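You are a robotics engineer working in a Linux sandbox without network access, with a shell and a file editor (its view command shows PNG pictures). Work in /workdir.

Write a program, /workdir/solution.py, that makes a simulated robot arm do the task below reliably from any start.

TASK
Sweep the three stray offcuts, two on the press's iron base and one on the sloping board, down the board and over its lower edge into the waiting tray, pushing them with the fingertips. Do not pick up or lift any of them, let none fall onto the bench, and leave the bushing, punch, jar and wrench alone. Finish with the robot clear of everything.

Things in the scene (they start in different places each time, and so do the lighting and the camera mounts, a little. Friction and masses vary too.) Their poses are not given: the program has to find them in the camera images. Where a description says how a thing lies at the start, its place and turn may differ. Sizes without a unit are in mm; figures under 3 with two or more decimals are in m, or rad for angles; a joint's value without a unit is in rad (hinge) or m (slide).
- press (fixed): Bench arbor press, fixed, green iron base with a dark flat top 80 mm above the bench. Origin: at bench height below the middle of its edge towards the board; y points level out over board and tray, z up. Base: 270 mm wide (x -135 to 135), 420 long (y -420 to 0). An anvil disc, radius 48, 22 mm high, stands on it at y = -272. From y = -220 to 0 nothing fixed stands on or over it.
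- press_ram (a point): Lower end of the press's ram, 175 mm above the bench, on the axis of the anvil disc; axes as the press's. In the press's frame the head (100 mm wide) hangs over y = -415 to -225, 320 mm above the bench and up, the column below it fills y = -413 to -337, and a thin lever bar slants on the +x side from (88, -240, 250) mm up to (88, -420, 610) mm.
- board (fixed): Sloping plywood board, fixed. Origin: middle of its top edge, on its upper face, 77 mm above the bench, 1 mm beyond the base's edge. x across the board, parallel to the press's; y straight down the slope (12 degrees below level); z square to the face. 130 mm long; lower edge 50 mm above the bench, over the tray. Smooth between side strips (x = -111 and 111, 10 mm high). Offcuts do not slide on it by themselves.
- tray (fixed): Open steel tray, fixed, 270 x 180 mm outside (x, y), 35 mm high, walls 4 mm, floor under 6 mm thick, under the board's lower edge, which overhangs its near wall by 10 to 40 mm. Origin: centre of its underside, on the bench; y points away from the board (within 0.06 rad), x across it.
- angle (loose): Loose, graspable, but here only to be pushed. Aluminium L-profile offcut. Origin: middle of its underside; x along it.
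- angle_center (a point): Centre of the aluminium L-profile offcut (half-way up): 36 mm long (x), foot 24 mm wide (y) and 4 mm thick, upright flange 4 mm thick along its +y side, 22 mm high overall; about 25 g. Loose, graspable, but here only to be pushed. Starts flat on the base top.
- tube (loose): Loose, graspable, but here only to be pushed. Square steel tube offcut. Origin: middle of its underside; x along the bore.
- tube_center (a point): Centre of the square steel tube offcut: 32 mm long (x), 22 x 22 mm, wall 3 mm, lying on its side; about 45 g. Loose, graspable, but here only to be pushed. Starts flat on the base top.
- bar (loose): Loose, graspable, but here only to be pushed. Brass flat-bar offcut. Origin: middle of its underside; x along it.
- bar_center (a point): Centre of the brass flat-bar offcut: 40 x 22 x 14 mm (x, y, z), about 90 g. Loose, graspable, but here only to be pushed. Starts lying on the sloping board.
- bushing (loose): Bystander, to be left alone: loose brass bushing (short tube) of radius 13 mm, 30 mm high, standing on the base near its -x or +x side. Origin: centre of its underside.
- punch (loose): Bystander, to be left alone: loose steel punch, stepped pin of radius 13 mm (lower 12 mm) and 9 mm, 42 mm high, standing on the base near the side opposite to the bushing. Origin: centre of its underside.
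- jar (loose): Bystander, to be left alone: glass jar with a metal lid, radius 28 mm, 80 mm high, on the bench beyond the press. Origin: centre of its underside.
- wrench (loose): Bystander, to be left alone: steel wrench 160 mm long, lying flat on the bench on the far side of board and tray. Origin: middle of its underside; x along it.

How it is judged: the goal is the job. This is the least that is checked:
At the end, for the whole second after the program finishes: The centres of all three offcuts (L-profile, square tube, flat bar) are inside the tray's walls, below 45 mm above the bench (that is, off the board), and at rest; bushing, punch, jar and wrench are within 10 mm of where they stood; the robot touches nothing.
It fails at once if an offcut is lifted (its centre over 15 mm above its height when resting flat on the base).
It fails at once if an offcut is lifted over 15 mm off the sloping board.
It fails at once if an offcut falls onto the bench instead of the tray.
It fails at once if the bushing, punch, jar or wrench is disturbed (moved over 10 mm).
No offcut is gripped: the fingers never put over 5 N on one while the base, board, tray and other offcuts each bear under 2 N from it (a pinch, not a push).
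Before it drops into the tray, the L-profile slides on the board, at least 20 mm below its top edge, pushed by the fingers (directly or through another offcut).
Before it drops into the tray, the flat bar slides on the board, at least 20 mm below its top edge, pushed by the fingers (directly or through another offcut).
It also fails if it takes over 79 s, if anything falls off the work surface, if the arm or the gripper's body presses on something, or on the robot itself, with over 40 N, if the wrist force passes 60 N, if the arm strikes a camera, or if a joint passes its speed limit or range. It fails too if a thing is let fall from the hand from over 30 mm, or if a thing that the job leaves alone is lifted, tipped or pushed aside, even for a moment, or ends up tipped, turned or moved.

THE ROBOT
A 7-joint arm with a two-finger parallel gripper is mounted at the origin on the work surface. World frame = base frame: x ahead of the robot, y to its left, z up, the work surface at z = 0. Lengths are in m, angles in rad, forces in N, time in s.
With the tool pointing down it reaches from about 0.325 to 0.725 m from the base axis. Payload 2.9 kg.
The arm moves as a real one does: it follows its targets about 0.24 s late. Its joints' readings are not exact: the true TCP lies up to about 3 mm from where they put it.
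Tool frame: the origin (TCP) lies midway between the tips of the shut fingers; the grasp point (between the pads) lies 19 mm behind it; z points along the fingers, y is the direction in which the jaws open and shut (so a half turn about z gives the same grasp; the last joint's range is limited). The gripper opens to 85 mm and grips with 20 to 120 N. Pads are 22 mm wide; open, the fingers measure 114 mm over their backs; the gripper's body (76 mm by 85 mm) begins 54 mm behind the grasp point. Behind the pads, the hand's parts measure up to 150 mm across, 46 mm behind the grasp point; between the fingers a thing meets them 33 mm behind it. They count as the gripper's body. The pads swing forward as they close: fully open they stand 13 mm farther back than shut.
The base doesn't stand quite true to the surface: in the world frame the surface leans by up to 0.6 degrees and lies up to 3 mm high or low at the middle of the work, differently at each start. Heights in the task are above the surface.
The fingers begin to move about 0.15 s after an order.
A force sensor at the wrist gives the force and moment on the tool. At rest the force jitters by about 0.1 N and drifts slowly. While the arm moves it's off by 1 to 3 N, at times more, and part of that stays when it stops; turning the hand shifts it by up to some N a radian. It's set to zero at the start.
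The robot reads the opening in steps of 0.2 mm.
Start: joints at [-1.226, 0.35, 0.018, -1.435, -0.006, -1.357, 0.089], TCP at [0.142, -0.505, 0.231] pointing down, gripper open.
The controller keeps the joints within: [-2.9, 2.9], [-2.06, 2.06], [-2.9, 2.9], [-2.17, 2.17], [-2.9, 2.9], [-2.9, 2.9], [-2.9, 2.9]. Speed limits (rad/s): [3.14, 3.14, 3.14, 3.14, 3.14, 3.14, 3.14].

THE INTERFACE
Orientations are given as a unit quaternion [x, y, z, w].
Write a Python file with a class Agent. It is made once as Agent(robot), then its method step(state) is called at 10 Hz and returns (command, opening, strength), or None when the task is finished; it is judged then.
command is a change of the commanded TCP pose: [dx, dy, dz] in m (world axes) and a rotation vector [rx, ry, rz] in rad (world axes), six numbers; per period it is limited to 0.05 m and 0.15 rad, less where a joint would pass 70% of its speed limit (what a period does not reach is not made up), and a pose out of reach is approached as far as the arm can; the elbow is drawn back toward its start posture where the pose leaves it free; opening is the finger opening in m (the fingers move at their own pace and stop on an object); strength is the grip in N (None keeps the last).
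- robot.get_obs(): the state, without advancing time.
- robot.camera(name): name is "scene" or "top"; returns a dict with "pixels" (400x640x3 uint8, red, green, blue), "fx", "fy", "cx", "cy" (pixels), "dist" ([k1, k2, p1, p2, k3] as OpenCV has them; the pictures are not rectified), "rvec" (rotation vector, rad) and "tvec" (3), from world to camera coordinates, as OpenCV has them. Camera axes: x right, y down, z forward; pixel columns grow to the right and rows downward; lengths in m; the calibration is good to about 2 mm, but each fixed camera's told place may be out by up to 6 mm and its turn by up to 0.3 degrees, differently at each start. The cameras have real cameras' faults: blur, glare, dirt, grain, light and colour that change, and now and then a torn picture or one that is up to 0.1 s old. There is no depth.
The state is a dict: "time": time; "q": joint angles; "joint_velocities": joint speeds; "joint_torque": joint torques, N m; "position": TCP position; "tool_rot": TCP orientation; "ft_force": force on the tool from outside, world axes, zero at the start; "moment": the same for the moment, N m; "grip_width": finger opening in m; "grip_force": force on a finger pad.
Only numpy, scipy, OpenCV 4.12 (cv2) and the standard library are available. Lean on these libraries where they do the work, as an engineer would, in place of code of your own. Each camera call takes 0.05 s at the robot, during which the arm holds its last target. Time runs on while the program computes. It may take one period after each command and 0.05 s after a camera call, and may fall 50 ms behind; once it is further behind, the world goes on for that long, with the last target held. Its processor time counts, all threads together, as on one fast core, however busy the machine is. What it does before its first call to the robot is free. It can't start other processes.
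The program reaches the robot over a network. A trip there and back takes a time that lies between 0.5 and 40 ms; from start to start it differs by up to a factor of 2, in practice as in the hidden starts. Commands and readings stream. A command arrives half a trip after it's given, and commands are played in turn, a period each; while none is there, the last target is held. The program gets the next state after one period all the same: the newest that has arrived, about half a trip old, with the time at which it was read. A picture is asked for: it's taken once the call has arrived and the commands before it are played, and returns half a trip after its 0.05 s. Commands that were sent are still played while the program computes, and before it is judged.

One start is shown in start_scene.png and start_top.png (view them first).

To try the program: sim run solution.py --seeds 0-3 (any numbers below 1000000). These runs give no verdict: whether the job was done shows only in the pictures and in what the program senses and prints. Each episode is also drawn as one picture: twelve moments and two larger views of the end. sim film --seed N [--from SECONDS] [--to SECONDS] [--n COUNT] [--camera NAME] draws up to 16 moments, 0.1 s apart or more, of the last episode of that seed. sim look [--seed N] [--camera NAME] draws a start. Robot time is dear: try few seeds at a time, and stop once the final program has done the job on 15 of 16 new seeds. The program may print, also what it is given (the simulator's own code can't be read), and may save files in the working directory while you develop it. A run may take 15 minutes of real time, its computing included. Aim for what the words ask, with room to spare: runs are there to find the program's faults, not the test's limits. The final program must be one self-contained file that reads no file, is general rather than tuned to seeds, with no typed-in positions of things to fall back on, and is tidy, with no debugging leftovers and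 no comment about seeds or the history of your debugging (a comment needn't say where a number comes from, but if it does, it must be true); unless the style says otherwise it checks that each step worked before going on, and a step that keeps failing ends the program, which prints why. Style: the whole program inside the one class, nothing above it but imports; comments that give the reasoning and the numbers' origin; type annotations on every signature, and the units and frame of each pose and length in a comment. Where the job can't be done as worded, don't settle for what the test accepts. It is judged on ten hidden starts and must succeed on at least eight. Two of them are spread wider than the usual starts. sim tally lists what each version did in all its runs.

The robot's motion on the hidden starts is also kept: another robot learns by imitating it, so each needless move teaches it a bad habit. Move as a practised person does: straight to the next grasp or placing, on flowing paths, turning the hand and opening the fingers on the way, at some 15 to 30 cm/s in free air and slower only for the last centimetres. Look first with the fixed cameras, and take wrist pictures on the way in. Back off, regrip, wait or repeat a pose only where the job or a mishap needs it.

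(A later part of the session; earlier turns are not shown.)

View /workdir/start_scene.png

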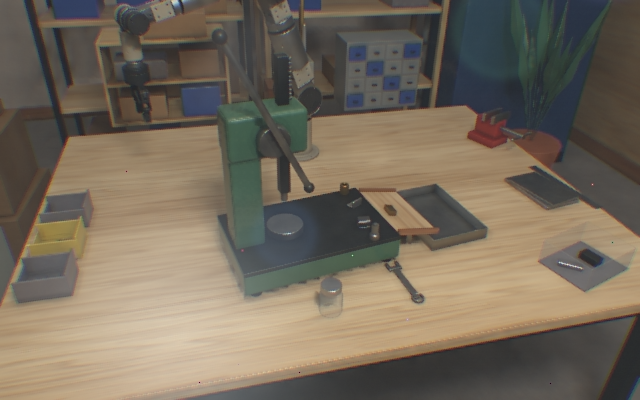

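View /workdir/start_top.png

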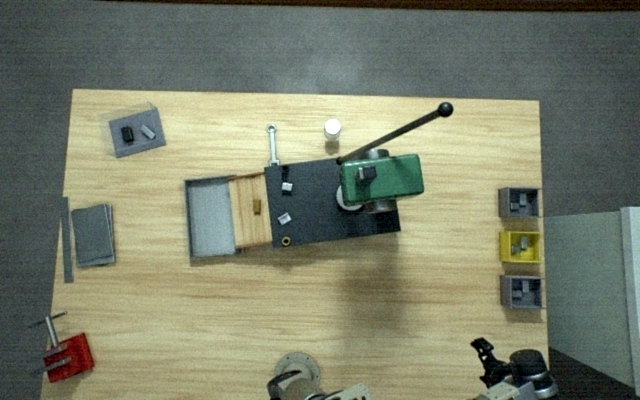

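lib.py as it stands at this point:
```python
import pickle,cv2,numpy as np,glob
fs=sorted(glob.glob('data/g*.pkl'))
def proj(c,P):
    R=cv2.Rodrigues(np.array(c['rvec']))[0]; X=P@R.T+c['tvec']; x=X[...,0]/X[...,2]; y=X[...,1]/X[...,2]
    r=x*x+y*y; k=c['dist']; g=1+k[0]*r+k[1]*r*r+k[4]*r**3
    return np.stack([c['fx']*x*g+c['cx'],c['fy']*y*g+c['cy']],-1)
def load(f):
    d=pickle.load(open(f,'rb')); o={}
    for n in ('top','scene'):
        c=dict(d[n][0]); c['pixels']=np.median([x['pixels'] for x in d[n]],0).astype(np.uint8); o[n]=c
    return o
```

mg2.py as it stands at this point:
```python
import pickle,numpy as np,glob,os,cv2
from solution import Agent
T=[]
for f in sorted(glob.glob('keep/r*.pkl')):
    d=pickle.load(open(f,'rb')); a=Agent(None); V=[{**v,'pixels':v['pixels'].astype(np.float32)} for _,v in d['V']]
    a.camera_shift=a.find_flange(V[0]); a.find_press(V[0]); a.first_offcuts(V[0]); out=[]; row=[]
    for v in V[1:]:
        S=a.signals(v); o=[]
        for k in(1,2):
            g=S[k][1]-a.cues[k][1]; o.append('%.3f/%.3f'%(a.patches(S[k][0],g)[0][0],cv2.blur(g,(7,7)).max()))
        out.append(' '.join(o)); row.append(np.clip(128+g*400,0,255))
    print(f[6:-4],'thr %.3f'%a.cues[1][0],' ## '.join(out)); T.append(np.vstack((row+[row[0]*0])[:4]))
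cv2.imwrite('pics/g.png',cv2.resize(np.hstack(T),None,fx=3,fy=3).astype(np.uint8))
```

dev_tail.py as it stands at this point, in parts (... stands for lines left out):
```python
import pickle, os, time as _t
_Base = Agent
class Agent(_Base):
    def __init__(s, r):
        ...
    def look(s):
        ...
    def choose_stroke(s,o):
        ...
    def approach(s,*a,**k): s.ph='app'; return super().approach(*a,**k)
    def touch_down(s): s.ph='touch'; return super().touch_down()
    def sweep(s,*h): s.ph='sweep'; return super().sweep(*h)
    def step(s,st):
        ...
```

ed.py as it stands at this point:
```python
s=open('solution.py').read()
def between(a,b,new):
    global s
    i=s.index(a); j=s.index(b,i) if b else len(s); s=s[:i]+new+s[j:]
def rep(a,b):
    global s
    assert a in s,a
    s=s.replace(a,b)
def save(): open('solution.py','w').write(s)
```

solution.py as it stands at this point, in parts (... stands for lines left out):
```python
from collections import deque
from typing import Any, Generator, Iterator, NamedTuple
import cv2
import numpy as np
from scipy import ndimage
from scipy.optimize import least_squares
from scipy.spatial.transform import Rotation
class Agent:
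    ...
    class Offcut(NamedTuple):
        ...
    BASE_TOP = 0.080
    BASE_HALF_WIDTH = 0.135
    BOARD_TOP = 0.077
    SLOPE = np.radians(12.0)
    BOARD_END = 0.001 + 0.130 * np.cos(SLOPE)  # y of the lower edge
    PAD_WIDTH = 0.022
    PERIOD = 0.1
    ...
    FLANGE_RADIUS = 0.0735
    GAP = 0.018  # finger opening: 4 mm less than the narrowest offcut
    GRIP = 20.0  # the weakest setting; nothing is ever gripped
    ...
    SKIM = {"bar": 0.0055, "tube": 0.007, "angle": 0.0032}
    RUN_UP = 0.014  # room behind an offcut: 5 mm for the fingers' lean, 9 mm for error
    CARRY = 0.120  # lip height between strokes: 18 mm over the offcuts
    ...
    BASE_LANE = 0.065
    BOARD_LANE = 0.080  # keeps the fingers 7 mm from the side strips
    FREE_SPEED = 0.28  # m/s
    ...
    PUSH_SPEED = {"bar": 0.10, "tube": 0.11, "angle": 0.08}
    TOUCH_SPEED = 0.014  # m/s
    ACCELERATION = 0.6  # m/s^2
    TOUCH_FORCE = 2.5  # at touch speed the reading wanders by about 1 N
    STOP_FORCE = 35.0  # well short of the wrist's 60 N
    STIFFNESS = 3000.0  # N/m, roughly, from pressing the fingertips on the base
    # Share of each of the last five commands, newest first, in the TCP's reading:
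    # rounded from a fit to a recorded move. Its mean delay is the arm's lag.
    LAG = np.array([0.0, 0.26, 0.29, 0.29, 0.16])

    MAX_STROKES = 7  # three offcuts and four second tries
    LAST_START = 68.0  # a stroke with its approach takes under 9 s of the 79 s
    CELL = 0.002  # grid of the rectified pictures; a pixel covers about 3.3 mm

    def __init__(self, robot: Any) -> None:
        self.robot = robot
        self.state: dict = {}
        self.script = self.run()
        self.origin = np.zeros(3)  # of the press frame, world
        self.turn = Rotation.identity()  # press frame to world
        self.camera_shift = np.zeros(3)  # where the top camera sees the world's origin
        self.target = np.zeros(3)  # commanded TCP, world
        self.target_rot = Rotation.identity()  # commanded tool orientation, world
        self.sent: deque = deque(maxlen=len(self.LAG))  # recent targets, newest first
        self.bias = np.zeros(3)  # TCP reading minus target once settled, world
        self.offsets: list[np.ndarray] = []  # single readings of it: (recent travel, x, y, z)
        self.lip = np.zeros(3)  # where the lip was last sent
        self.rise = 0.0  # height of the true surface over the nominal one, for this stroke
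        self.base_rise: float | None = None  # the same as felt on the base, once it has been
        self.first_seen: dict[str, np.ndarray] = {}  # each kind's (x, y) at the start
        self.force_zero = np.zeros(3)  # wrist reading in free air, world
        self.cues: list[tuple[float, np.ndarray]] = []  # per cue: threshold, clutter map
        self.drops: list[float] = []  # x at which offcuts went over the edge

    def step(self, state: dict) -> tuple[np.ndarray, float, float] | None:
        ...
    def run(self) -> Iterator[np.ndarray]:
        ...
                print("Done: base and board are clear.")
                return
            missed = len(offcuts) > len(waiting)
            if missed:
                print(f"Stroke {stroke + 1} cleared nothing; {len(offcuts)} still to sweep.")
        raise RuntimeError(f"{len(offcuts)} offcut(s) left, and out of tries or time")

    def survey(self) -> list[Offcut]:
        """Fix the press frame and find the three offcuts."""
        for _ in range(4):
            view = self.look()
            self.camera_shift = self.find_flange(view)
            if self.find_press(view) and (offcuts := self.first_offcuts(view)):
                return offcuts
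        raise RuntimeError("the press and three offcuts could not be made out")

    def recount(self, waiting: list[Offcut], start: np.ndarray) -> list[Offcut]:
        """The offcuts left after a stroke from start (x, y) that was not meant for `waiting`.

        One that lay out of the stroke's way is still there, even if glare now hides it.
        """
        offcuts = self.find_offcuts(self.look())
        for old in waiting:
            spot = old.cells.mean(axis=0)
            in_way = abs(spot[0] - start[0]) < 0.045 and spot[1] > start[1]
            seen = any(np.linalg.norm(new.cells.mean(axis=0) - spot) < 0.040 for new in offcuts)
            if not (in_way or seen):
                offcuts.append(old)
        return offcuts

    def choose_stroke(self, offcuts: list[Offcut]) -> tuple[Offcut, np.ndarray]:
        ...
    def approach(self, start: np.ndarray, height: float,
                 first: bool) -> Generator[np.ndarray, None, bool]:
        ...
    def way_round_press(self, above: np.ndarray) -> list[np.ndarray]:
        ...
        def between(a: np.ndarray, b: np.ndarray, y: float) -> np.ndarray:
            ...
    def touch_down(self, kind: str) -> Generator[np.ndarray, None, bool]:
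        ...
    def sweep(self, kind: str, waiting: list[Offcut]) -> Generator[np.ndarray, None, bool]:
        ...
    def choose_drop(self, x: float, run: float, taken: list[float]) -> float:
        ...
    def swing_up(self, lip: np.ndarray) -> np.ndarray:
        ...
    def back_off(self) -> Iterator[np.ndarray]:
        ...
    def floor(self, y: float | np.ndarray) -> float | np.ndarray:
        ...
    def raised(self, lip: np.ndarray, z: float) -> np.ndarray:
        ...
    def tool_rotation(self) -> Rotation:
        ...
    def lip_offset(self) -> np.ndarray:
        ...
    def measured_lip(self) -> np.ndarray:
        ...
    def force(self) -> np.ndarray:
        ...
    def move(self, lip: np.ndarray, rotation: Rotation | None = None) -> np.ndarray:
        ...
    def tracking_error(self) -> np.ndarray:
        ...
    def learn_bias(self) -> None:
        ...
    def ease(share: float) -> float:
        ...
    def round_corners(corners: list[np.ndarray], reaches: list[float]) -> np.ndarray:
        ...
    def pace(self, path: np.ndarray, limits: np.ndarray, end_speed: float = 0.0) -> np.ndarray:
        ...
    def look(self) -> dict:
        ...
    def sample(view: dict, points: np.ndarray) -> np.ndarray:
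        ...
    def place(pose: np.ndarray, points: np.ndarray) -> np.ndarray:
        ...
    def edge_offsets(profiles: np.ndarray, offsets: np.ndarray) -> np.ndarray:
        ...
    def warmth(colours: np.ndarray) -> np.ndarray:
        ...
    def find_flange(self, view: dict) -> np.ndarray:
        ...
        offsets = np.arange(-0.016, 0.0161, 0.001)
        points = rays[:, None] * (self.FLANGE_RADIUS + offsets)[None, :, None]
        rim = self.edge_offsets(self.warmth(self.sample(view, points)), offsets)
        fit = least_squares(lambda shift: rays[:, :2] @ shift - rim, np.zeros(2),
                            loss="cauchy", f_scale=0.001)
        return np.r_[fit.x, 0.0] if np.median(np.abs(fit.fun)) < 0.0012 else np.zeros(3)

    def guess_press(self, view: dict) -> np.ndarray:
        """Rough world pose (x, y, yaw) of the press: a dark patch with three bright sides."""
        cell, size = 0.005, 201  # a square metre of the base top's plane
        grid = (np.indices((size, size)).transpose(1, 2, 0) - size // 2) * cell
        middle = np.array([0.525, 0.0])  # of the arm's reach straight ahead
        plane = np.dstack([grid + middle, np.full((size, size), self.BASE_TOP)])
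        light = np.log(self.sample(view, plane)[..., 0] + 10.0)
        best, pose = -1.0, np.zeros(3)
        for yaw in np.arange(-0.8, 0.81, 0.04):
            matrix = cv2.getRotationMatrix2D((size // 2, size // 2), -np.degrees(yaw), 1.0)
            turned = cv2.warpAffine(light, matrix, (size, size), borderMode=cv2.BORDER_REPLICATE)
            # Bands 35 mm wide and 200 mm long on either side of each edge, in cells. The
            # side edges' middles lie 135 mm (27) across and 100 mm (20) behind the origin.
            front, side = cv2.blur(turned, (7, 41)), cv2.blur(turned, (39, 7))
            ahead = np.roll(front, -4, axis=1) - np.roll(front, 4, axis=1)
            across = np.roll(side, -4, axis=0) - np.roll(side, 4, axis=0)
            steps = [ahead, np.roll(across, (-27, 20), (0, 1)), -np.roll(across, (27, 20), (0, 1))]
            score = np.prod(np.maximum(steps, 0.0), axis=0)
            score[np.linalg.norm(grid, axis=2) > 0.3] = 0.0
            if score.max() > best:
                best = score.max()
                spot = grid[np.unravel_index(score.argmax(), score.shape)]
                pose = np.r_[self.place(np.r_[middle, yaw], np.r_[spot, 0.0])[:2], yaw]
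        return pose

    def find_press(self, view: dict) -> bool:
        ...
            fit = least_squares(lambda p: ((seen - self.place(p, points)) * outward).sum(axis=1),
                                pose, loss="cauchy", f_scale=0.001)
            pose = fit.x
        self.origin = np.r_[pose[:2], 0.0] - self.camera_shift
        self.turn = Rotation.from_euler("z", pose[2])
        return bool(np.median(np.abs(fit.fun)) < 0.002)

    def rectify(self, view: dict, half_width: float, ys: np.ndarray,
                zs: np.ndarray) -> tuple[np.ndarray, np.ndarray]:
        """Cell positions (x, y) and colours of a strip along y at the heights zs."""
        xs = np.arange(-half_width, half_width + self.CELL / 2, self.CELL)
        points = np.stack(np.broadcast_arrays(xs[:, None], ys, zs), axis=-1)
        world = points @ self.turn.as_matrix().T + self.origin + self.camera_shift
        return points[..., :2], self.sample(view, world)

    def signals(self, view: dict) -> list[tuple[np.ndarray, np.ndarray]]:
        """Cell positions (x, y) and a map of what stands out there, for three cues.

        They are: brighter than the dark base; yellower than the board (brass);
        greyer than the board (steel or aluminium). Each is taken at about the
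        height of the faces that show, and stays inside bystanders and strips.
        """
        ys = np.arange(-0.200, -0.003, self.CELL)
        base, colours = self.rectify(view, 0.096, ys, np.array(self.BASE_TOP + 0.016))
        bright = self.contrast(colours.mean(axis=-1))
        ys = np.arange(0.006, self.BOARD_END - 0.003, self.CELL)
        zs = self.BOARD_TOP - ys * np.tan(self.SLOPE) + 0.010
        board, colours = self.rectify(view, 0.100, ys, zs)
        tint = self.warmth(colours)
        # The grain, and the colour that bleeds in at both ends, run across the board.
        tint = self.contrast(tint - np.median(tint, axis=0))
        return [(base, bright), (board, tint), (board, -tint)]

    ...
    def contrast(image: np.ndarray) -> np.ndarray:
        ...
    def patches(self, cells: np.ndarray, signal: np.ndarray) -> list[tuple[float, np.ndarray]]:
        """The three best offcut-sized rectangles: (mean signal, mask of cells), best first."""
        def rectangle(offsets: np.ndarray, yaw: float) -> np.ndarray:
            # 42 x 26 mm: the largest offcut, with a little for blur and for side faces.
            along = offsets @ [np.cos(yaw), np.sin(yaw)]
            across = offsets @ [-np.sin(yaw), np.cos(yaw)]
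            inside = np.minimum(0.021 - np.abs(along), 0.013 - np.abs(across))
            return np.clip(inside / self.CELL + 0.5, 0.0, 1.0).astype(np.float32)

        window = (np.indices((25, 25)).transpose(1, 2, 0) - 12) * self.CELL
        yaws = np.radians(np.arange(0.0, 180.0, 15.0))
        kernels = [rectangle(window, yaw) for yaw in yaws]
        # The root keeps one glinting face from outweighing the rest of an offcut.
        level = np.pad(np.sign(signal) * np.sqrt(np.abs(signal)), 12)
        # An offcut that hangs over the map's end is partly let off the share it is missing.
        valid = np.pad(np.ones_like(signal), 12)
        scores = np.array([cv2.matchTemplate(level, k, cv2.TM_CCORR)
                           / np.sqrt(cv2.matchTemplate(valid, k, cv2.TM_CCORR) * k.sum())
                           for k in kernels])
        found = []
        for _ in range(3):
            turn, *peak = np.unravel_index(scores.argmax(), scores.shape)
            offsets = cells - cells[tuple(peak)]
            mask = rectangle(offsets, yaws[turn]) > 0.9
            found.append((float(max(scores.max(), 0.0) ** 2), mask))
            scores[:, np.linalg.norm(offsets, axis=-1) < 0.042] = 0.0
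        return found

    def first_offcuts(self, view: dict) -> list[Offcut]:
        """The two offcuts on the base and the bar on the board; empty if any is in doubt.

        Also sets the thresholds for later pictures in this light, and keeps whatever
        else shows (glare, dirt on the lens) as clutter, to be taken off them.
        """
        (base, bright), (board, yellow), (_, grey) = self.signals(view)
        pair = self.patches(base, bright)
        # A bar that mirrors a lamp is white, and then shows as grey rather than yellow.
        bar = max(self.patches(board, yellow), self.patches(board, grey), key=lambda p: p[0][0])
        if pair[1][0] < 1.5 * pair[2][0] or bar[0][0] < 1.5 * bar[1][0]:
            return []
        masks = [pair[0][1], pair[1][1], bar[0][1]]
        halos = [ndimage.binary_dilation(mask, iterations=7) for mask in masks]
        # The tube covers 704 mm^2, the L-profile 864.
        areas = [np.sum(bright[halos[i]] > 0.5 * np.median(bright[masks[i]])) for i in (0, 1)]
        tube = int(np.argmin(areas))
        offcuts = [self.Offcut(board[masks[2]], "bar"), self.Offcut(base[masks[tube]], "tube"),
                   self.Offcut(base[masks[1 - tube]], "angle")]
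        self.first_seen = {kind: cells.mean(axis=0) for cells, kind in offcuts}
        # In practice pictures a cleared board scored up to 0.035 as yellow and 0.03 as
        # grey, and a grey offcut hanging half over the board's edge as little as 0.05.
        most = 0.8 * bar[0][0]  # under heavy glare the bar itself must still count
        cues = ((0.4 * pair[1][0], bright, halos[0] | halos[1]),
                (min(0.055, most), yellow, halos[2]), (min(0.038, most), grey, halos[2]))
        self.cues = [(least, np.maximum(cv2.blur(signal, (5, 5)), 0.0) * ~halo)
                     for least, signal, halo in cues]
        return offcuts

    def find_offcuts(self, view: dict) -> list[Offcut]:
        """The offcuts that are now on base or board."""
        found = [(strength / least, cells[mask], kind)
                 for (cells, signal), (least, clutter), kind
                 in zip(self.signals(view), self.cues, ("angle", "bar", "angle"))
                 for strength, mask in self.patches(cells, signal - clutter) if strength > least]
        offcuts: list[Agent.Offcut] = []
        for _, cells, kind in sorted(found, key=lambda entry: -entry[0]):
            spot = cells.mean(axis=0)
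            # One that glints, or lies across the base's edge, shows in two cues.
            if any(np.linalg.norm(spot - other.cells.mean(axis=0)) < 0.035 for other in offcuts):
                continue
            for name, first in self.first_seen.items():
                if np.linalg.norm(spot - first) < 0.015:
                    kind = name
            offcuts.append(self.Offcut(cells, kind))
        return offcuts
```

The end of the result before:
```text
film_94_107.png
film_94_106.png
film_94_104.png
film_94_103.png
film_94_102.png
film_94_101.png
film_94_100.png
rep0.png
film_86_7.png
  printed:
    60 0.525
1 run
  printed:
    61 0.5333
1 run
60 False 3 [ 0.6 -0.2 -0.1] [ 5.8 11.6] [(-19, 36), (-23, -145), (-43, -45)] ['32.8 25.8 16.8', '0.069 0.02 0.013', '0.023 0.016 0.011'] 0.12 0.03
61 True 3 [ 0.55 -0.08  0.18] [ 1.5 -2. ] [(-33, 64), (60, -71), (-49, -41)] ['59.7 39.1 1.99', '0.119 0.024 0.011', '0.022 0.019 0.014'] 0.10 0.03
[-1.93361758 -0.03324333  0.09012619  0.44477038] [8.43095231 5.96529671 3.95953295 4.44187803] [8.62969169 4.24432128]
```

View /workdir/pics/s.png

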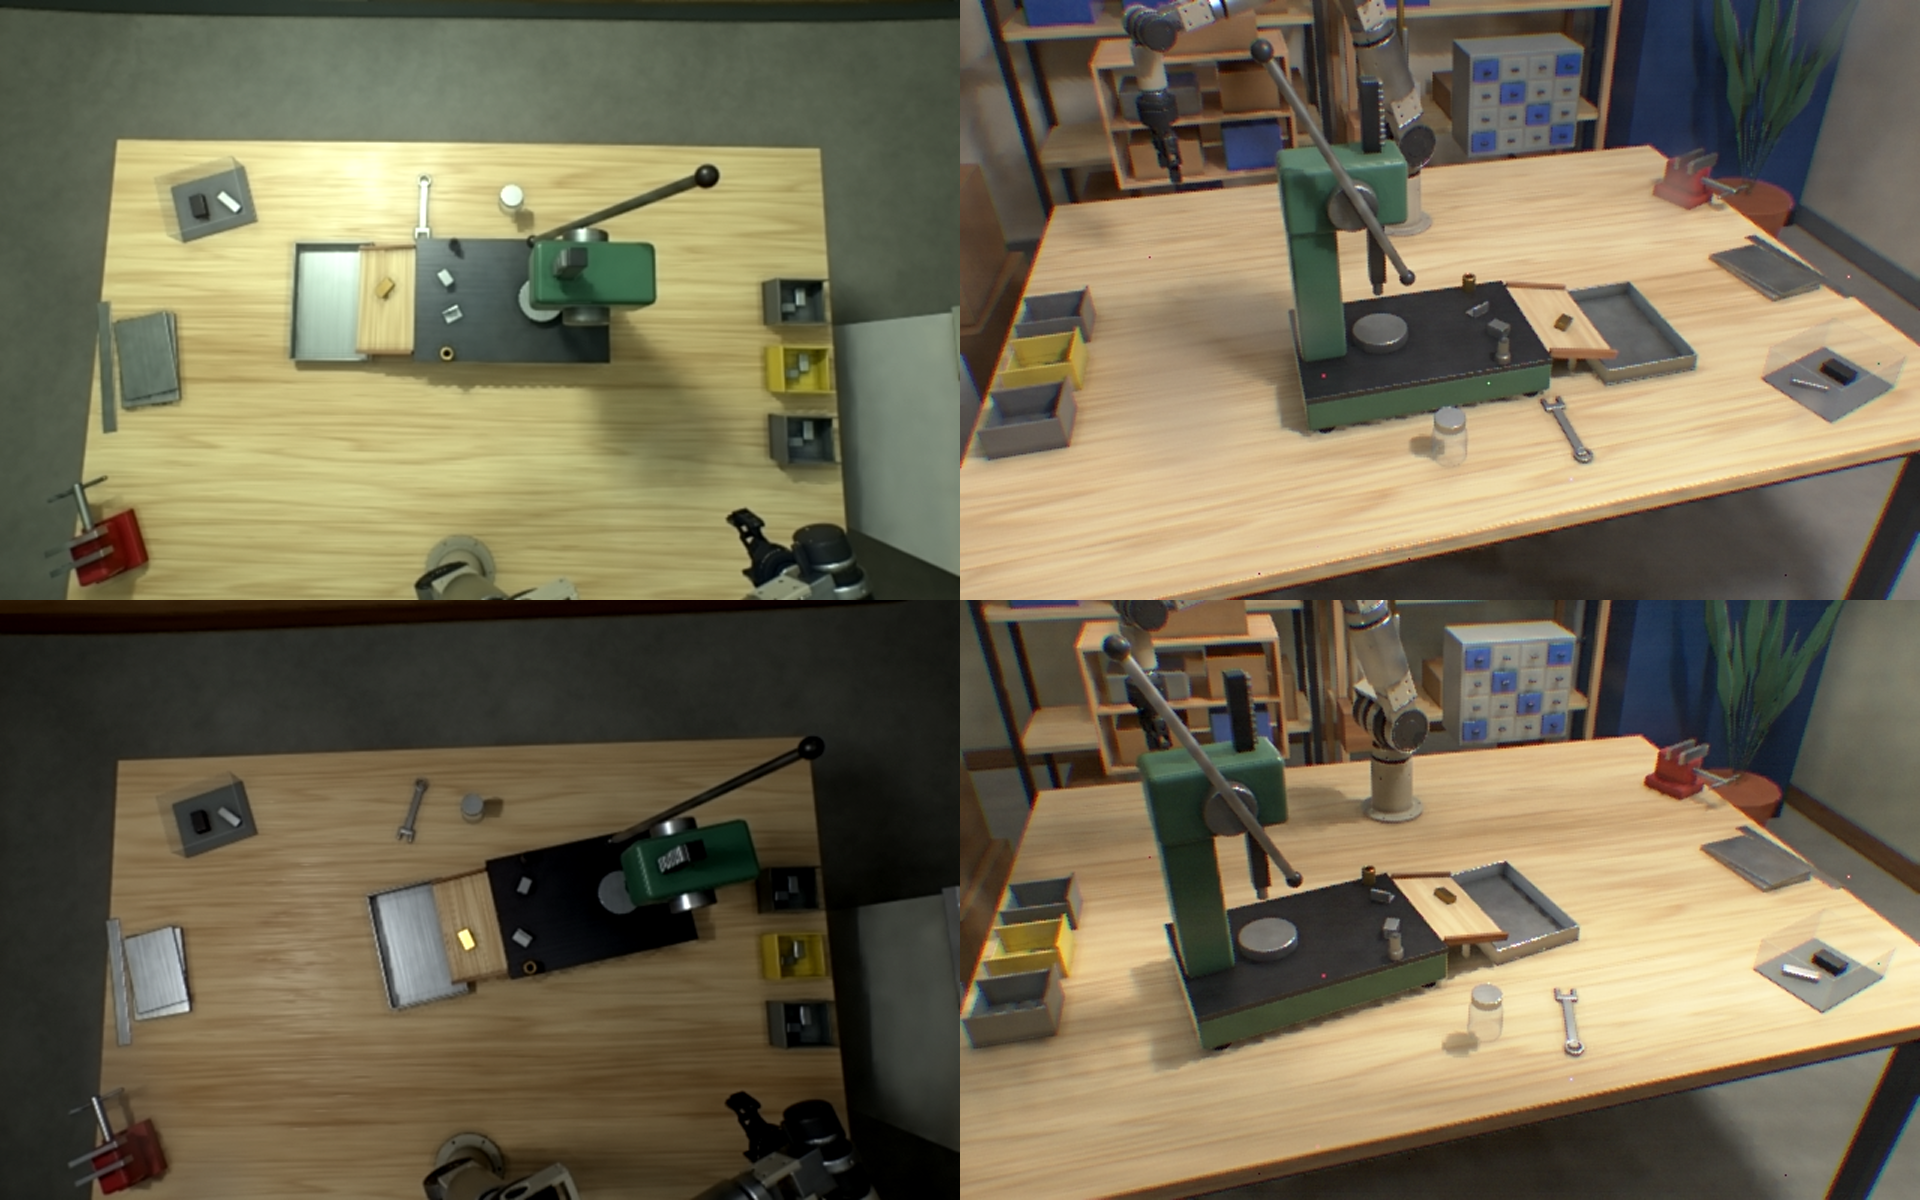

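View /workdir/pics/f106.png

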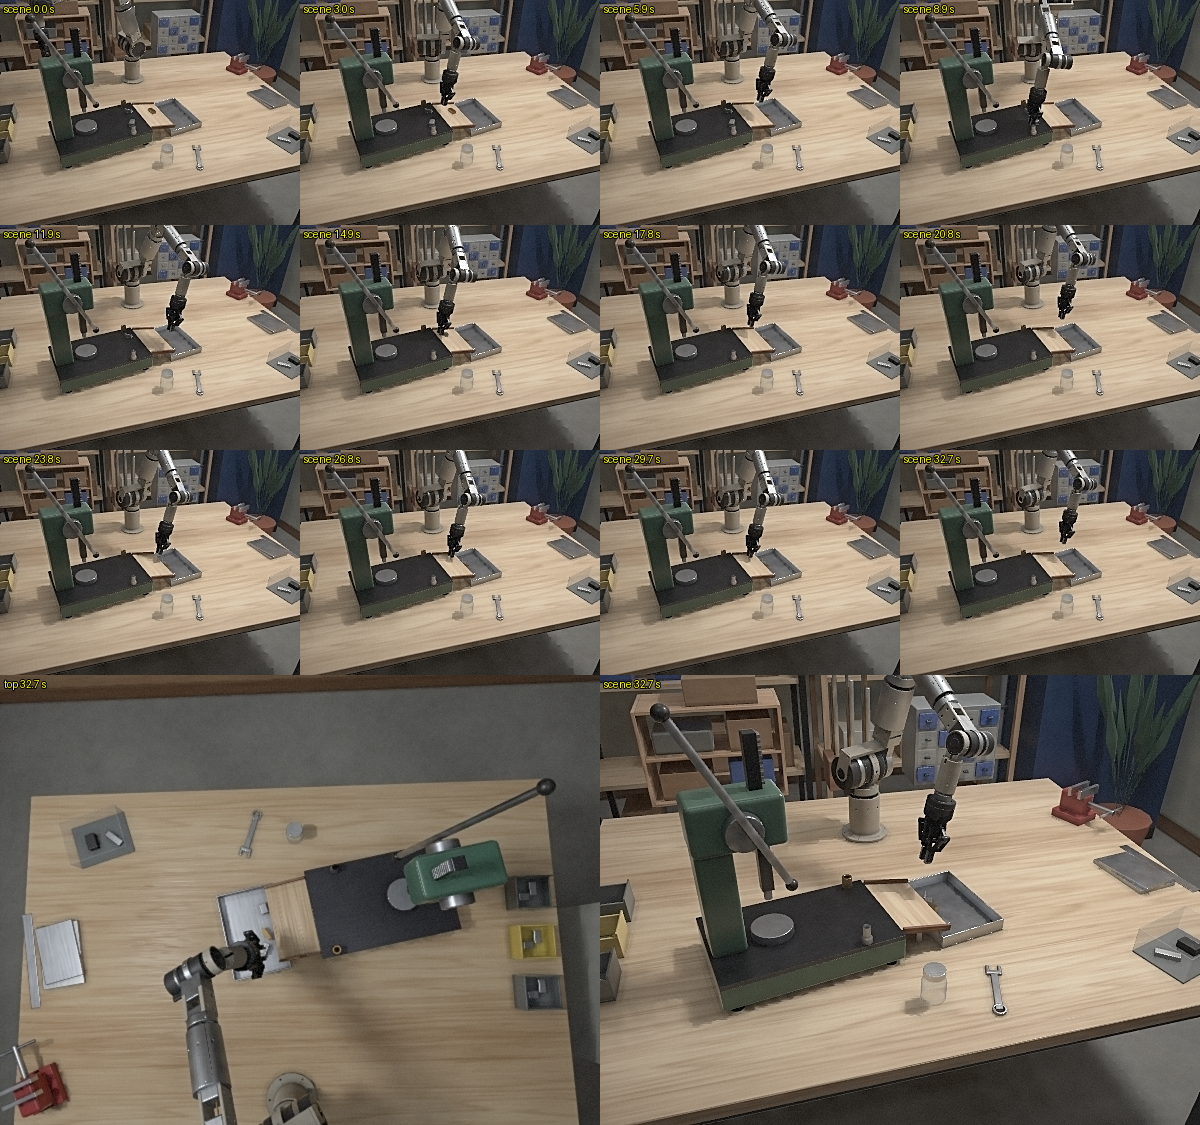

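```bash
cd /workdir; for f in logs/r*; do cp $f keep/$(basename $f .pkl)b.pkl; done; rm logs/r*; cat solution.py dev_tail.py | sed "s/def touch_down(s): s.ph='touch'; return super().touch_down()/def touch_down(s,k): s.ph='touch'; return super().touch_down(k)/; s/MAX_STROKES = 7/MAX_STROKES = 4/" > dev.py; sed -i "s/def touch_down(s): s.ph='touch'; return super().touch_down()/def touch_down(s,k): s.ph='touch'; return super().touch_down(k)/" dev_tail.py; sim run dev.py --seeds 106 | grep -v drawn; cp logs/r* keep/; python3 mg2.py; cat > v5.py <<'E'
import pickle,numpy as np,glob,os,cv2,sys
from solution import Agent
f=glob.glob('logs/r*')[0]; d=pickle.load(open(f,'rb')); a=Agent(None); V=[{**v,'pixels':v['pixels'].astype(np.float32)} for _,v in d['V']]
a.camera_shift=a.find_flange(V[0]); a.find_press(V[0]); a.first_offcuts(V[0]); T=[]
for v in V:
    S=a.signals(v); ys=np.arange(.006,.18,.002); _,im=a.rectify(v,.1,ys,.087-ys*.2126)
    T.append(np.hstack([255*(im[:,:,::-1]/255)**.6,np.repeat(np.clip(128+S[1][1]*400,0,255)[...,None],3,2)]))
cv2.imwrite('pics/g.png',cv2.resize(np.vstack([np.hstack(T[:2]),np.hstack(T[2:4])]),None,fx=5,fy=5).astype(np.uint8))
E
python3 v5.py
```

View /workdir/pics/g.png

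```text
seed 106: ran (21.8 s)
  peaks (forces smoothed over 0.04 s; joint_speed as a share of its limit): {'wrist_N': 9.57, 'joint_speed': 0.29}
  printed:
    t=0.0 [('bar', -34.0, 64.0), ('tube', 60.0, -74.0), ('angle', -50.0, -42.0)] start bar [-34.  38.]
    t=5.1 [('angle', -50.0, -42.0), ('tube', 60.0, -72.0)] start tube [  60. -104.]
    t=11.2 [('angle', -50.0, -42.0)] start angle [-50. -78.]
    Stroke 3 cleared nothing; 1 still to sweep.
    t=16.7 [('angle', -80.0, 118.0)] start angle [-80.  98.]
    Stroke 4 cleared nothing; 1 still to sweep.
    Stopped: 1 offcut(s) left, and out of tries or time
    log 5463_805 press [ 0.546 -0.081  0.   ] 0.18
1 run
4876_257 thr 0.055 0.017/0.053 0.006/0.016 ## 0.021/0.047 0.004/0.026 ## 0.021/0.046 0.004/0.020
4945_1509 thr 0.055 0.004/0.017 0.003/0.021 ## 0.004/0.017 0.004/0.020 ## 0.004/0.019 0.003/0.020
5027_782 thr 0.055 0.011/0.029 0.001/0.007 ## 0.011/0.029 0.001/0.009 ## 0.010/0.107 0.128/0.243
5027_782b thr 0.055 0.011/0.031 0.000/0.007 ## 0.011/0.030 0.001/0.009 ## 0.019/0.156 0.154/0.275 ## 0.007/0.119 0.103/0.252 ## 0.007/0.027 0.005/0.021
5382_724 thr 0.055 0.016/0.029 0.006/0.019 ## 0.014/0.053 0.011/0.027 ## 0.019/0.047 0.010/0.027
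5463_805 thr 0.055 0.023/0.066 0.037/0.048 ## 0.037/0.065 0.028/0.104 ## 0.039/0.059 0.054/0.154 ## 0.071/0.106 0.044/0.146
5635_1551 thr 0.055 0.008/0.027 0.002/0.019 ## 0.005/0.022 0.002/0.018 ## 0.010/0.031 0.002/0.017
5854_386 thr 0.055 0.020/0.059 0.023/0.064 ## 0.022/0.033 0.051/0.168 ## 0.022/0.063 0.067/0.197 ## 0.011/0.092 0.068/0.199
5854_386b thr 0.055 0.021/0.062 0.023/0.058 ## 0.021/0.035 0.062/0.184 ## 0.023/0.050 0.021/0.040 ## 0.021/0.059 0.009/0.056
6143_42b thr 0.055 0.005/0.019 0.002/0.022 ## 0.004/0.016 0.126/0.290 ## 0.004/0.017 0.002/0.024 ## 0.005/0.014 0.003/0.027
```

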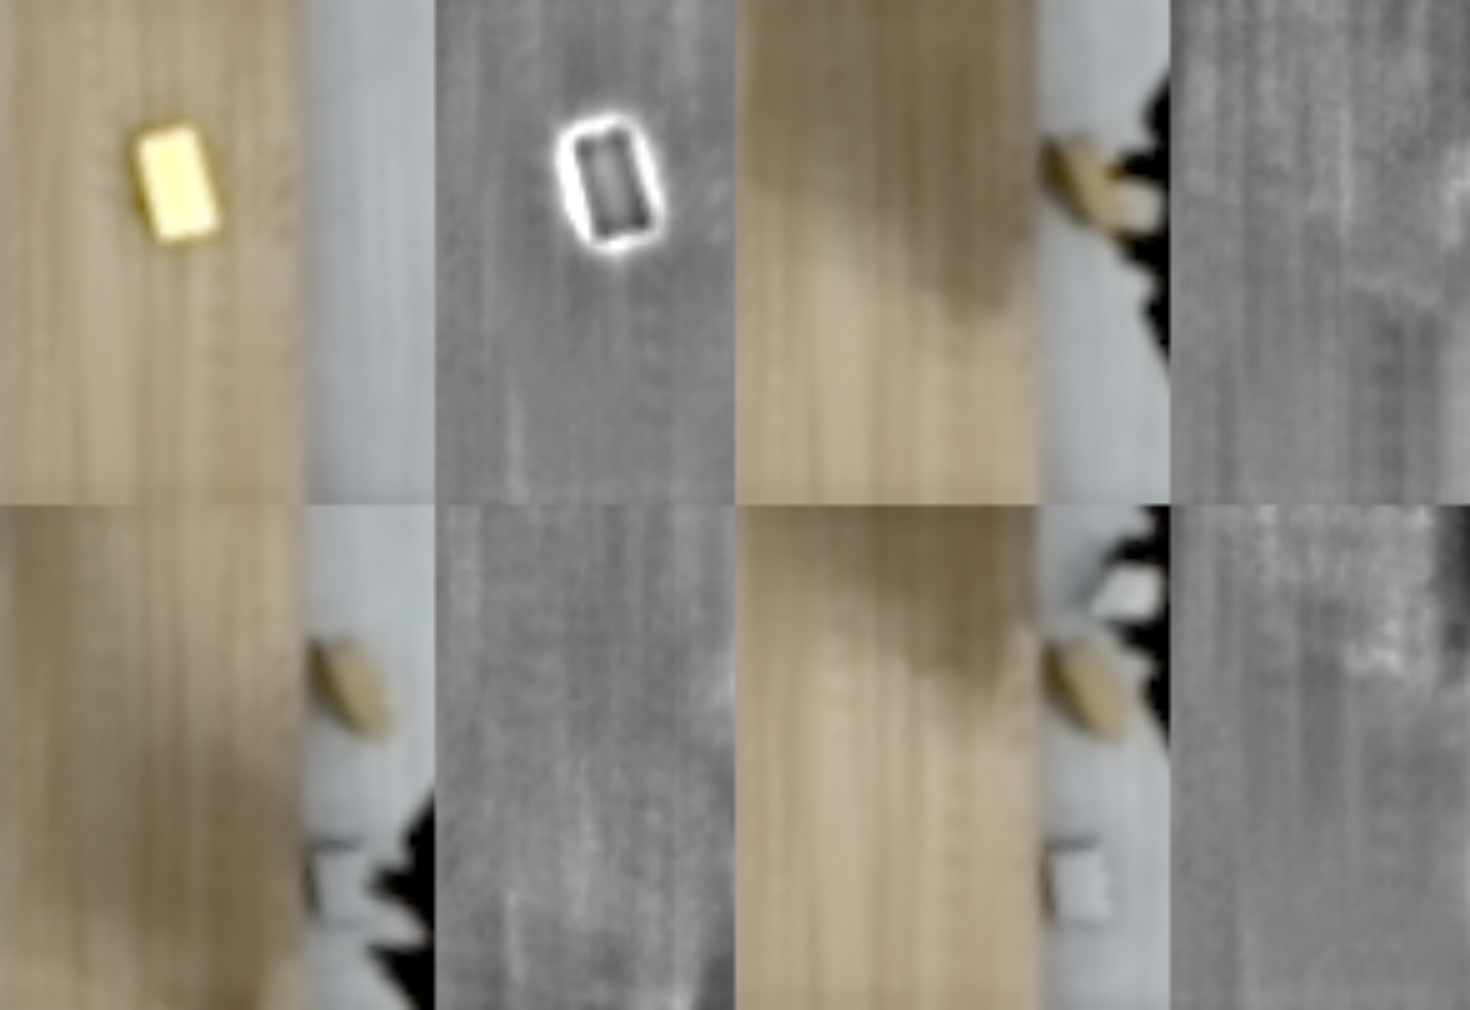

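```bash
cd /workdir; cat > mg3.py <<'E'
import pickle,numpy as np,glob,os,cv2
from solution import Agent
from lib import *
def two(a,v,cells,sign):
    x,y=cells.mean(0); ys=np.arange(max(y-.014,.006),min(y+.014,a.BOARD_END-.003),.002)
    c,im=a.rectify(v,.14,ys,.087-ys*.2126); w=sign*a.warmth(im); xs=c[:,0,0]
    w=cv2.blur(w,(4,7)); i=abs(xs-x).argmin(); best=-9
    for j in range(i-4,i+5):
        best=max(best,(w[j]-np.maximum(w[j-14],w[j+14])).max())
    return best
for f in sorted(glob.glob('keep/r*.pkl')):
    d=pickle.load(open(f,'rb')); a=Agent(None); V=[{**v,'pixels':v['pixels'].astype(np.float32)} for _,v in d['V']]
    a.camera_shift=a.find_flange(V[0]); a.find_press(V[0]); a.first_offcuts(V[0]); out=[]
    for v in V[1:]:
        S=a.signals(v); o=[]
        for k,sg in((1,1),(2,-1)):
            s,m=a.patches(S[k][0],S[k][1]-a.cues[k][1])[0]; o.append('%.3f/%.3f'%(s,two(a,v,S[k][0][m],sg)))
        out.append(' '.join(o))
    print(f[6:-4].ljust(10),' ## '.join(out))
r=[]
for f in fs:
    v=load(f)['top']; v['pixels']=v['pixels'].astype(np.float32); a=Agent(None); a.camera_shift=a.find_flange(v); a.find_press(v); o=a.first_offcuts(v)
    if o: r.append(max(two(a,v,o[0].cells,1),two(a,v,o[0].cells,-1)))
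print(np.sort(r).round(2))
E
python3 mg3.py
```

```text
4876_257   0.017/-0.001 0.006/0.015 ## 0.021/0.004 0.004/0.014 ## 0.021/0.006 0.004/0.011
4945_1509  0.004/0.023 0.003/0.040 ## 0.004/0.019 0.004/0.009 ## 0.004/0.021 0.003/0.010
5027_782   0.011/0.004 0.001/0.007 ## 0.011/0.003 0.001/0.006 ## 0.010/0.123 0.128/0.372
5027_782b  0.011/0.028 0.000/0.007 ## 0.011/-0.001 0.001/0.008 ## 0.019/0.225 0.154/0.403 ## 0.007/0.003 0.103/0.356 ## 0.007/0.002 0.005/0.010
5382_724   0.016/0.023 0.006/0.010 ## 0.014/0.076 0.011/0.007 ## 0.019/0.039 0.010/0.023
5463_805   0.023/0.012 0.037/0.031 ## 0.037/0.056 0.028/0.072 ## 0.039/0.005 0.054/-0.014 ## 0.071/0.126 0.044/-0.004
5635_1551  0.008/0.011 0.002/0.020 ## 0.005/-0.015 0.002/0.016 ## 0.010/-0.011 0.002/0.029
5854_386   0.020/0.012 0.023/0.004 ## 0.022/0.026 0.051/0.237 ## 0.022/0.054 0.067/0.223 ## 0.011/0.109 0.068/0.225
5854_386b  0.021/0.010 0.023/0.006 ## 0.021/0.032 0.062/0.241 ## 0.023/0.028 0.021/0.004 ## 0.021/0.053 0.009/-0.025
6143_42b   0.005/0.024 0.002/0.044 ## 0.004/0.009 0.126/0.339 ## 0.004/0.008 0.002/0.047 ## 0.005/0.010 0.003/0.047
[0.1  0.11 0.12 0.15 0.15 0.25 0.28 0.29 0.3  0.3  0.31 0.31 0.31 0.31
 0.31 0.33 0.33 0.33 0.34 0.35 0.36 0.37 0.38 0.39 0.4  0.4  0.4  0.41
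 0.41 0.41 0.41 0.43 0.43 0.44 0.45 0.45 0.45 0.46 0.46 0.47 0.47 0.47
 0.49 0.49 0.52 0.54 0.55 0.56 0.59 0.59 0.6  0.6  0.6  0.61 0.62 0.62
 0.63 0.64 0.65 0.7  0.74 0.75]
```

```bash
cd /workdir; cat > cm.py <<'E'
from lib import *
from solution import Agent
a=Agent(None); cell,size=.005,201
grid=(np.indices((size,size)).transpose(1,2,0)-size//2)*cell; middle=np.array([.525,0]); R={}
for f in fs:
    v=load(f)['top']; v['pixels']=v['pixels'].astype(np.float32); im=a.sample(v,np.dstack([grid+middle,np.full((size,size),.08)]))
    for nm,light in dict(logR=np.log(im[...,0]+10),linR=im[...,0],linG=im.mean(-1),sqG=np.sqrt(im.mean(-1)),warm=im[...,0]*1.5-im[...,2]*.5).items():
        C=[]
        for yaw in np.arange(-.8,.81,.04):
            M=cv2.getRotationMatrix2D((100,100),-np.degrees(yaw),1.); t=cv2.warpAffine(np.ascontiguousarray(light),M,(size,size),borderMode=cv2.BORDER_REPLICATE)
            fr,sd=cv2.blur(t,(7,41)),cv2.blur(t,(39,7)); ah=np.roll(fr,-4,1)-np.roll(fr,4,1); ac=np.roll(sd,-4,0)-np.roll(sd,4,0)
            s=np.prod(np.maximum([ah,np.roll(ac,(-27,20),(0,1)),-np.roll(ac,(27,20),(0,1))],0),0); m=np.linalg.norm(grid,axis=2)<.3
            C.append(np.c_[s[m],a.place(np.r_[middle,yaw],np.c_[grid[m],0*s[m]])[:,:2]])
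        C=np.vstack(C); b=C[C[:,0].argmax()]; far=np.linalg.norm(C[:,1:]-b[1:],axis=1)>.06
        R.setdefault(nm,[]).append((b[0]/C[far,0].max(),*b[1:]))
for k,r in R.items():
    r=np.array(r); print(k,np.sort(r[:,0])[:6].round(1),r[:,0].argmin(),'wrong',np.where(np.linalg.norm(r[:,1:]-np.array(R['linR'])[:,1:],axis=1)>.03)[0],r[60])
E
python3 cm.py
```

```text
logR [1.  1.6 1.9 2.1 2.2 2.3] 60 wrong [60] [ 1.04507866  0.61479    -0.1968191 ]
linR [1.  1.4 1.9 2.2 2.4 2.6] 39 wrong [] [3.98802363 0.595      0.115     ]
linG [1.2 1.2 1.5 1.7 2.  2.1] 36 wrong [36 39] [2.39282185 0.585      0.115     ]
sqG [1.1 1.1 1.2 2.1 2.1 2.4] 60 wrong [39] [1.11685366 0.585      0.115     ]
warm [1.2 1.3 1.7 2.  2.1 2.2] 39 wrong [39] [4.55267368 0.595      0.115     ]
```

```bash
cd /workdir; python3 - <<'E'
exec(open('ed.py').read())
between("    def guess_press","    def rectify",'''    def guess_press(self, view: dict) -> list[np.ndarray]:
        """Four rough world poses (x, y, yaw) for the press: dark patches, three sides bright."""
        cell, size = 0.005, 201  # a square metre of the base top's plane
        grid = (np.indices((size, size)).transpose(1, 2, 0) - size // 2) * cell
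        middle = np.array([0.525, 0.0])  # of the arm's reach straight ahead
        plane = np.dstack([grid + middle, np.full((size, size), self.BASE_TOP)])
        red = self.sample(view, plane)[..., 0].copy()  # wood is bright in red, the press dark
        inside = np.linalg.norm(grid, axis=2) < 0.3
        peaks = []
        for yaw in np.arange(-0.8, 0.81, 0.04):
            matrix = cv2.getRotationMatrix2D((size // 2, size // 2), -np.degrees(yaw), 1.0)
            turned = cv2.warpAffine(red, matrix, (size, size), borderMode=cv2.BORDER_REPLICATE)
            # Bands 35 mm wide and 200 mm long on either side of each edge, in cells. The
            # side edges' middles lie 135 mm (27) across and 100 mm (20) behind the origin.
            front, side = cv2.blur(turned, (7, 41)), cv2.blur(turned, (39, 7))
            ahead = np.roll(front, -4, axis=1) - np.roll(front, 4, axis=1)
            across = np.roll(side, -4, axis=0) - np.roll(side, 4, axis=0)
            steps = [ahead, np.roll(across, (-27, 20), (0, 1)), -np.roll(across, (27, 20), (0, 1))]
            score = np.prod(np.maximum(steps, 0.0), axis=0) * inside
            tops = (score == cv2.dilate(score, np.ones((15, 15)))) & (score > 0.0)
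            spots = self.place(np.r_[middle, yaw], np.pad(grid[tops], ((0, 0), (0, 1))))
            peaks += [(value, np.r_[spot[:2], yaw]) for value, spot in zip(score[tops], spots)]
        poses: list[np.ndarray] = []
        for _, pose in sorted(peaks, key=lambda peak: -peak[0]):
            if len(poses) < 4 and all(np.hypot(*(pose - other)[:2]) > 0.05 for other in poses):
                poses.append(pose)
        return poses

    def fit_press(self, view: dict, pose: np.ndarray) -> tuple[float, np.ndarray]:
        """Refine a world pose on the base top's three edges: (worst edge's misfit, pose)."""
        edges = [([x, 0.0, self.BASE_TOP], [0, 1, 0]) for x in np.linspace(-0.1, 0.1, 26)]
        edges += [([side * self.BASE_HALF_WIDTH, y, self.BASE_TOP], [side, 0, 0])
                  for side in (-1, 1) for y in np.linspace(-0.22, -0.012, 26)]
        points, normals = np.array(edges).transpose(1, 0, 2)
        offsets = np.arange(-0.014, 0.0141, 0.001)
        for _ in range(2):
            across = self.place(pose, points[:, None] + normals[:, None] * offsets[None, :, None])
            found = self.edge_offsets(self.sample(view, across)[..., 0], offsets)
            seen = self.place(pose, points + normals * found[:, None])
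            outward = self.place(pose * [0, 0, 1], normals)
            fit = least_squares(lambda p: ((seen - self.place(p, points)) * outward).sum(axis=1),
                                pose, loss="cauchy", f_scale=0.001, max_nfev=20)
            pose = fit.x
        return float(np.median(np.abs(fit.fun).reshape(3, -1), axis=1).max()), pose

    def find_press(self, view: dict) -> bool:
        """Set the press frame from the best guess whose edges all fit; False if none does."""
        for guess in self.guess_press(view):
            misfit, pose = self.fit_press(view, guess)
            if misfit < 0.003:  # about a pixel
                self.origin = np.r_[pose[:2], 0.0] - self.camera_shift
                self.turn = Rotation.from_euler("z", pose[2])
                return True
        return False

''')
rep('''        zs = self.BOARD_TOP - ys * np.tan(self.SLOPE) + 0.010
        board, colours = self.rectify(view, 0.100, ys, zs)
        tint = self.warmth(colours)
''','''        board, tint = self.board_warmth(view, 0.100)
''')
rep("        ys = np.arange(0.006, self.BOARD_END - 0.003, self.CELL)\n","")
rep('''    def signals(''','''    def board_warmth(self, view: dict, half_width: float) -> tuple[np.ndarray, np.ndarray]:
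        """Cell positions (x, y) and warmth over the board, taken 10 mm above its face."""
        ys = np.arange(0.006, self.BOARD_END - 0.003, self.CELL)
        zs = self.BOARD_TOP - ys * np.tan(self.SLOPE) + 0.010
        cells, colours = self.rectify(view, half_width, ys, zs)
        return cells, self.warmth(colours)

    def prominence(self, view: dict, spot: np.ndarray, sign: int) -> float:
        """How much warmer (sign 1) or greyer (-1) the board is near (x, y) than on both sides.

        The sides are 28 mm off. A shadow's tint is broad or one-sided and so scores little.
        """
        cells, warmth = self.board_warmth(view, 0.140)
        smooth = sign * cv2.blur(warmth, (4, 7))
        over = smooth - np.maximum(np.roll(smooth, 14, axis=0), np.roll(smooth, -14, axis=0))
        return float(over[(np.abs(cells - spot) < [0.009, 0.014]).all(axis=-1)].max())

    def signals(''')
between("        # In practice pictures a cleared","        cues = (",'''        # In practice pictures a grey offcut hanging half over the board's edge scored as
        # little as 0.05, with a prominence of 0.22; shadows had up to 0.13. Heavy glare
        # weakens all colours, which is judged by the bar.
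        most = 0.8 * bar[0][0]
        self.least_prominence = min(0.15, 0.6 * max(
            self.prominence(view, self.first_seen["bar"], sign) for sign in (1, -1)))
''')
between("        found = [(strength / least",  "        offcuts: list[Agent",'''        found = [(strength / least, cells[mask], "bar" if sign > 0 else "angle")
                 for (cells, signal), (least, clutter), sign
                 in zip(self.signals(view), self.cues, (0, 1, -1))
                 for strength, mask in self.patches(cells, signal - clutter)
                 if strength > least and (not sign or self.least_prominence
                                          < self.prominence(view, cells[mask].mean(axis=0), sign))]
''')
rep("        self.drops:","        self.least_prominence = 0.0  # that an offcut on the board must have\n        self.drops:")
save()
E
python3 - <<'E'
exec(open('/workdir/ed.py').read().replace("'solution.py'","'/workdir/solution.py'"))
between("        found = [(strength / least",  "        offcuts: list[Agent",'''        found = []
        for (cells, signal), (least, clutter), sign in zip(self.signals(view), self.cues,
                                                           (0, 1, -1)):
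            for strength, mask in self.patches(cells, signal - clutter):
                spot = cells[mask].mean(axis=0)
                if strength < least:
                    break
                if sign == 0 or self.prominence(view, spot, sign) > self.least_prominence:
                    found.append((strength / least, cells[mask], "bar" if sign > 0 else "angle"))
''')
save()
E
cat > t6.py <<'E'
import pickle,glob,time
from lib import *
from solution import Agent
T=[];Wr=[];tt=[]
for f in fs:
    v=load(f)['top']; v['pixels']=v['pixels'].astype(np.float32); a=Agent(None); t=time.process_time(); a.find_press(v); tt.append(time.process_time()-t)
    r=[a.fit_press(v,g) for g in a.guess_press(v)]; ok=[np.hypot(*(p[:2]-a.origin[:2]))<.01 for m,p in r]
    T.append(r[ok.index(True)][0]); Wr+=[m for (m,p),k in zip(r,ok) if not k]
    if not ok[0]: print(f,[(round(m,4),p.round(2)) for m,p in r])
print('true',np.sort(T)[-5:]*1e3,'wrong',np.sort(Wr)[:8]*1e3,np.median(tt))
for f in sorted(glob.glob('keep/r*.pkl')):
    d=pickle.load(open(f,'rb')); a=Agent(None); V=[{**v,'pixels':v['pixels'].astype(np.float32)} for _,v in d['V']]
    a.camera_shift=a.find_flange(V[0]); a.find_press(V[0]); a.first_offcuts(V[0])
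    print(f[6:-4].ljust(10),round(a.least_prominence,2),[[(o.kind[0],*(o.cells.mean(0)*1e3).astype(int).tolist()) for o in a.find_offcuts(v)] for v in V[1:]])
E
python3 t6.py; python3 tv.py > tv.out; grep -c "True 3" tv.out; tail -3 tv.out; awk 'length>100' solution.py
```

```text
true [1.99935853 2.01723109 2.07021941 2.78655098 2.83975048] wrong [1.35708716 1.3642145  1.65739427 1.66253123 1.8190295  1.83947282
 2.17473005 2.51448689] 0.09289989449999991
4876_257   0.15 [[('a', -35, -49), ('t', 62, -41)], [('a', -35, -49)], []]
4945_1509  0.15 [[('a', 50, -47), ('t', -27, -61)], [('a', 50, -47)], []]
5027_782   0.15 [[('a', 54, -71), ('t', -55, -69)], [('a', 54, -71)], [('a', 78, 105)]]
5027_782b  0.15 [[('a', 54, -71), ('t', -55, -69)], [('a', 54, -71)], [('a', 80, 77)], [('a', 75, 112)], []]
5382_724   0.15 [[('a', -35, -79), ('t', 32, -75)], [('a', -35, -79)], []]
5463_805   0.15 [[('a', -49, -41), ('t', 60, -71)], [('a', -49, -41)], [], []]
5635_1551  0.15 [[('a', -27, -51), ('t', 26, -79)], [('a', -27, -51)], []]
5854_386   0.15 [[('a', 40, -85), ('t', -41, -75)], [('a', 40, -85), ('a', -83, 115)], [('a', 60, -31), ('a', -83, 115)], [('a', -83, 116)]]
5854_386b  0.15 [[('a', 40, -85), ('t', -41, -75)], [('a', 40, -85), ('a', -84, 114)], [('a', 40, -85)], []]
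6143_42b   0.15 [[('a', -57, -53), ('t', 44, -39)], [('a', -57, -53), ('a', 82, 111)], [('a', -57, -53)], []]
62
60 True 3 [0.6  0.11 0.  ] [ 5.8 11.6] [(24, 64), (48, -65), (-31, -83)] ['40.3 35.8 5.35', '0.206 0.011 0.01', '0.013 0.01 0.009'] 0.34 0.03
61 True 3 [ 0.55 -0.08  0.18] [ 1.5 -2. ] [(-33, 64), (60, -71), (-49, -41)] ['59.9 39.2 1.99', '0.12 0.023 0.011', '0.022 0.019 0.014'] 0.15 0.03
[-1.84712077  0.16458818  0.09012619  0.44477038] [8.46173345 6.02276326 3.95953295 4.44187803] [8.6008093  3.80474766]
```

```bash
cd /workdir; python3 - <<'E'
exec(open('ed.py').read())
between("    def find_press","    def rectify","")
between("    def survey","    def recount",'''    def survey(self) -> list[Offcut]:
        """Fix the press frame and find the three offcuts.

        A guess at the press counts only if its edges fit to about a pixel and the
        offcuts then show clearly where they should: two on the base, one on the board.
        """
        for _ in range(4):
            view = self.look()
            self.camera_shift = self.find_flange(view)
            for guess in self.guess_press(view):
                misfit, pose = self.fit_press(view, guess)
                self.origin = np.r_[pose[:2], 0.0] - self.camera_shift
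                self.turn = Rotation.from_euler("z", pose[2])
                if misfit < 0.004 and (offcuts := self.first_offcuts(view)):
                    return offcuts
        raise RuntimeError("the press and three offcuts could not be made out")

''')
rep("if pair[1][0] < 1.5 * pair[2][0] or bar[0][0] < 1.5 * bar[1][0]:","if pair[1][0] <= 2.5 * pair[2][0] or bar[0][0] <= 1.5 * bar[1][0]:")
save()
E
cat > t7.py <<'E'
from lib import *
from solution import Agent
from scipy.spatial.transform import Rotation as Rot
n=0;bad=0;tot=0;rat=[]
for f in fs:
  d=pickle.load(open(f,'rb'))
  class R:
    i=0
    def camera(s,k): s.i+=1; return d[k][s.i%5]
  a=Agent(R()); o=a.survey(); n+=len(o)==3 and a.robot.i==3; org=a.origin.copy(); v=a.look(); S=a.signals(v); p=a.patches(*S[0]); b=max(a.patches(*S[1]),a.patches(*S[2]),key=lambda p:p[0][0]); rat.append((p[1][0]/p[2][0],b[0][0]/b[1][0]))
  for g in a.guess_press(v):
    m,p=a.fit_press(v,g); a.origin=np.r_[p[:2],0]-a.camera_shift; a.turn=Rot.from_euler('z',p[2])
    if np.linalg.norm(a.origin-org)>.01:
        tot+=1
        if m<.004 and a.first_offcuts(v): bad+=1; print(f,p,org)
print(n,len(fs),'wrong guesses accepted',bad,'of',tot,np.sort(rat,0)[:4])
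E
python3 t7.py; sim run solution.py --seeds 105,106 | grep -v drawn;  sim run solution.py --seeds 200-207 | grep -v drawn
```

```text
data/g16.pkl [ 0.6151016   0.08277509 -0.08048889] [0.61318577 0.01165583 0.        ]
data/g18.pkl [ 0.46963271 -0.0794023  -0.21893731] [ 0.47948045 -0.02614016  0.        ]
data/g43.pkl [ 0.47852617 -0.10881631  0.1731233 ] [ 0.46871187 -0.02493303  0.        ]
data/g45.pkl [0.54850662 0.01718626 0.15776618] [0.5367378  0.07793198 0.        ]
62 62 wrong guesses accepted 4 of 186 [[3.57545307 3.59673876]
 [4.36713152 4.07371876]
 [4.57655484 4.84407466]
 [4.75441222 5.54638973]]
seed 105: ran (19.12 s)
  peaks (forces smoothed over 0.04 s; joint_speed as a share of its limit): {'wrist_N': 6.47, 'joint_speed': 0.32}
  printed:
    Done: base and board are clear.
seed 106: ran (18.14 s)
  peaks (forces smoothed over 0.04 s; joint_speed as a share of its limit): {'wrist_N': 6.74, 'joint_speed': 0.29}
  printed:
    Done: base and board are clear.
2 run
seed 200: ran (19.53 s, 0.11 s of it while the program computed)
  peaks (forces smoothed over 0.04 s; joint_speed as a share of its limit): {'wrist_N': 6.69, 'joint_speed': 0.36}
  printed:
    Done: base and board are clear.
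seed 201: ran (20.05 s, 0.12 s of it while the program computed)
  peaks (forces smoothed over 0.04 s; joint_speed as a share of its limit): {'wrist_N': 7.05, 'joint_speed': 0.31}
  printed:
    Done: base and board are clear.
seed 202: ran (18.77 s, 0.12 s of it while the program computed)
  peaks (forces smoothed over 0.04 s; joint_speed as a share of its limit): {'wrist_N': 10.09, 'joint_speed': 0.41}
  printed:
    Done: base and board are clear.
seed 203: ran (18.25 s, 0.1 s of it while the program computed)
  peaks (forces smoothed over 0.04 s; joint_speed as a share of its limit): {'wrist_N': 9.45, 'joint_speed': 0.29}
  printed:
    Done: base and board are clear.
seed 204: ran (19.42 s, 0.08 s of it while the program computed)
  peaks (forces smoothed over 0.04 s; joint_speed as a share of its limit): {'wrist_N': 7.27, 'joint_speed': 0.33}
  printed:
    Done: base and board are clear.
seed 205: ran (19.18 s, 0.15 s of it while the program computed)
  peaks (forces smoothed over 0.04 s; joint_speed as a share of its limit): {'wrist_N': 7.93, 'joint_speed': 0.31}
  printed:
    Done: base and board are clear.
seed 206: ran (18.0 s, 0.06 s of it while the program computed)
  peaks (forces smoothed over 0.04 s; joint_speed as a share of its limit): {'wrist_N': 12.5, 'joint_speed': 0.36}
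  printed:
    Done: base and board are clear.
seed 207: ran (18.93 s)
  peaks (forces smoothed over 0.04 s; joint_speed as a share of its limit): {'wrist_N': 9.44, 'joint_speed': 0.34}
  printed:
    Done: base and board are clear.
8 run
```

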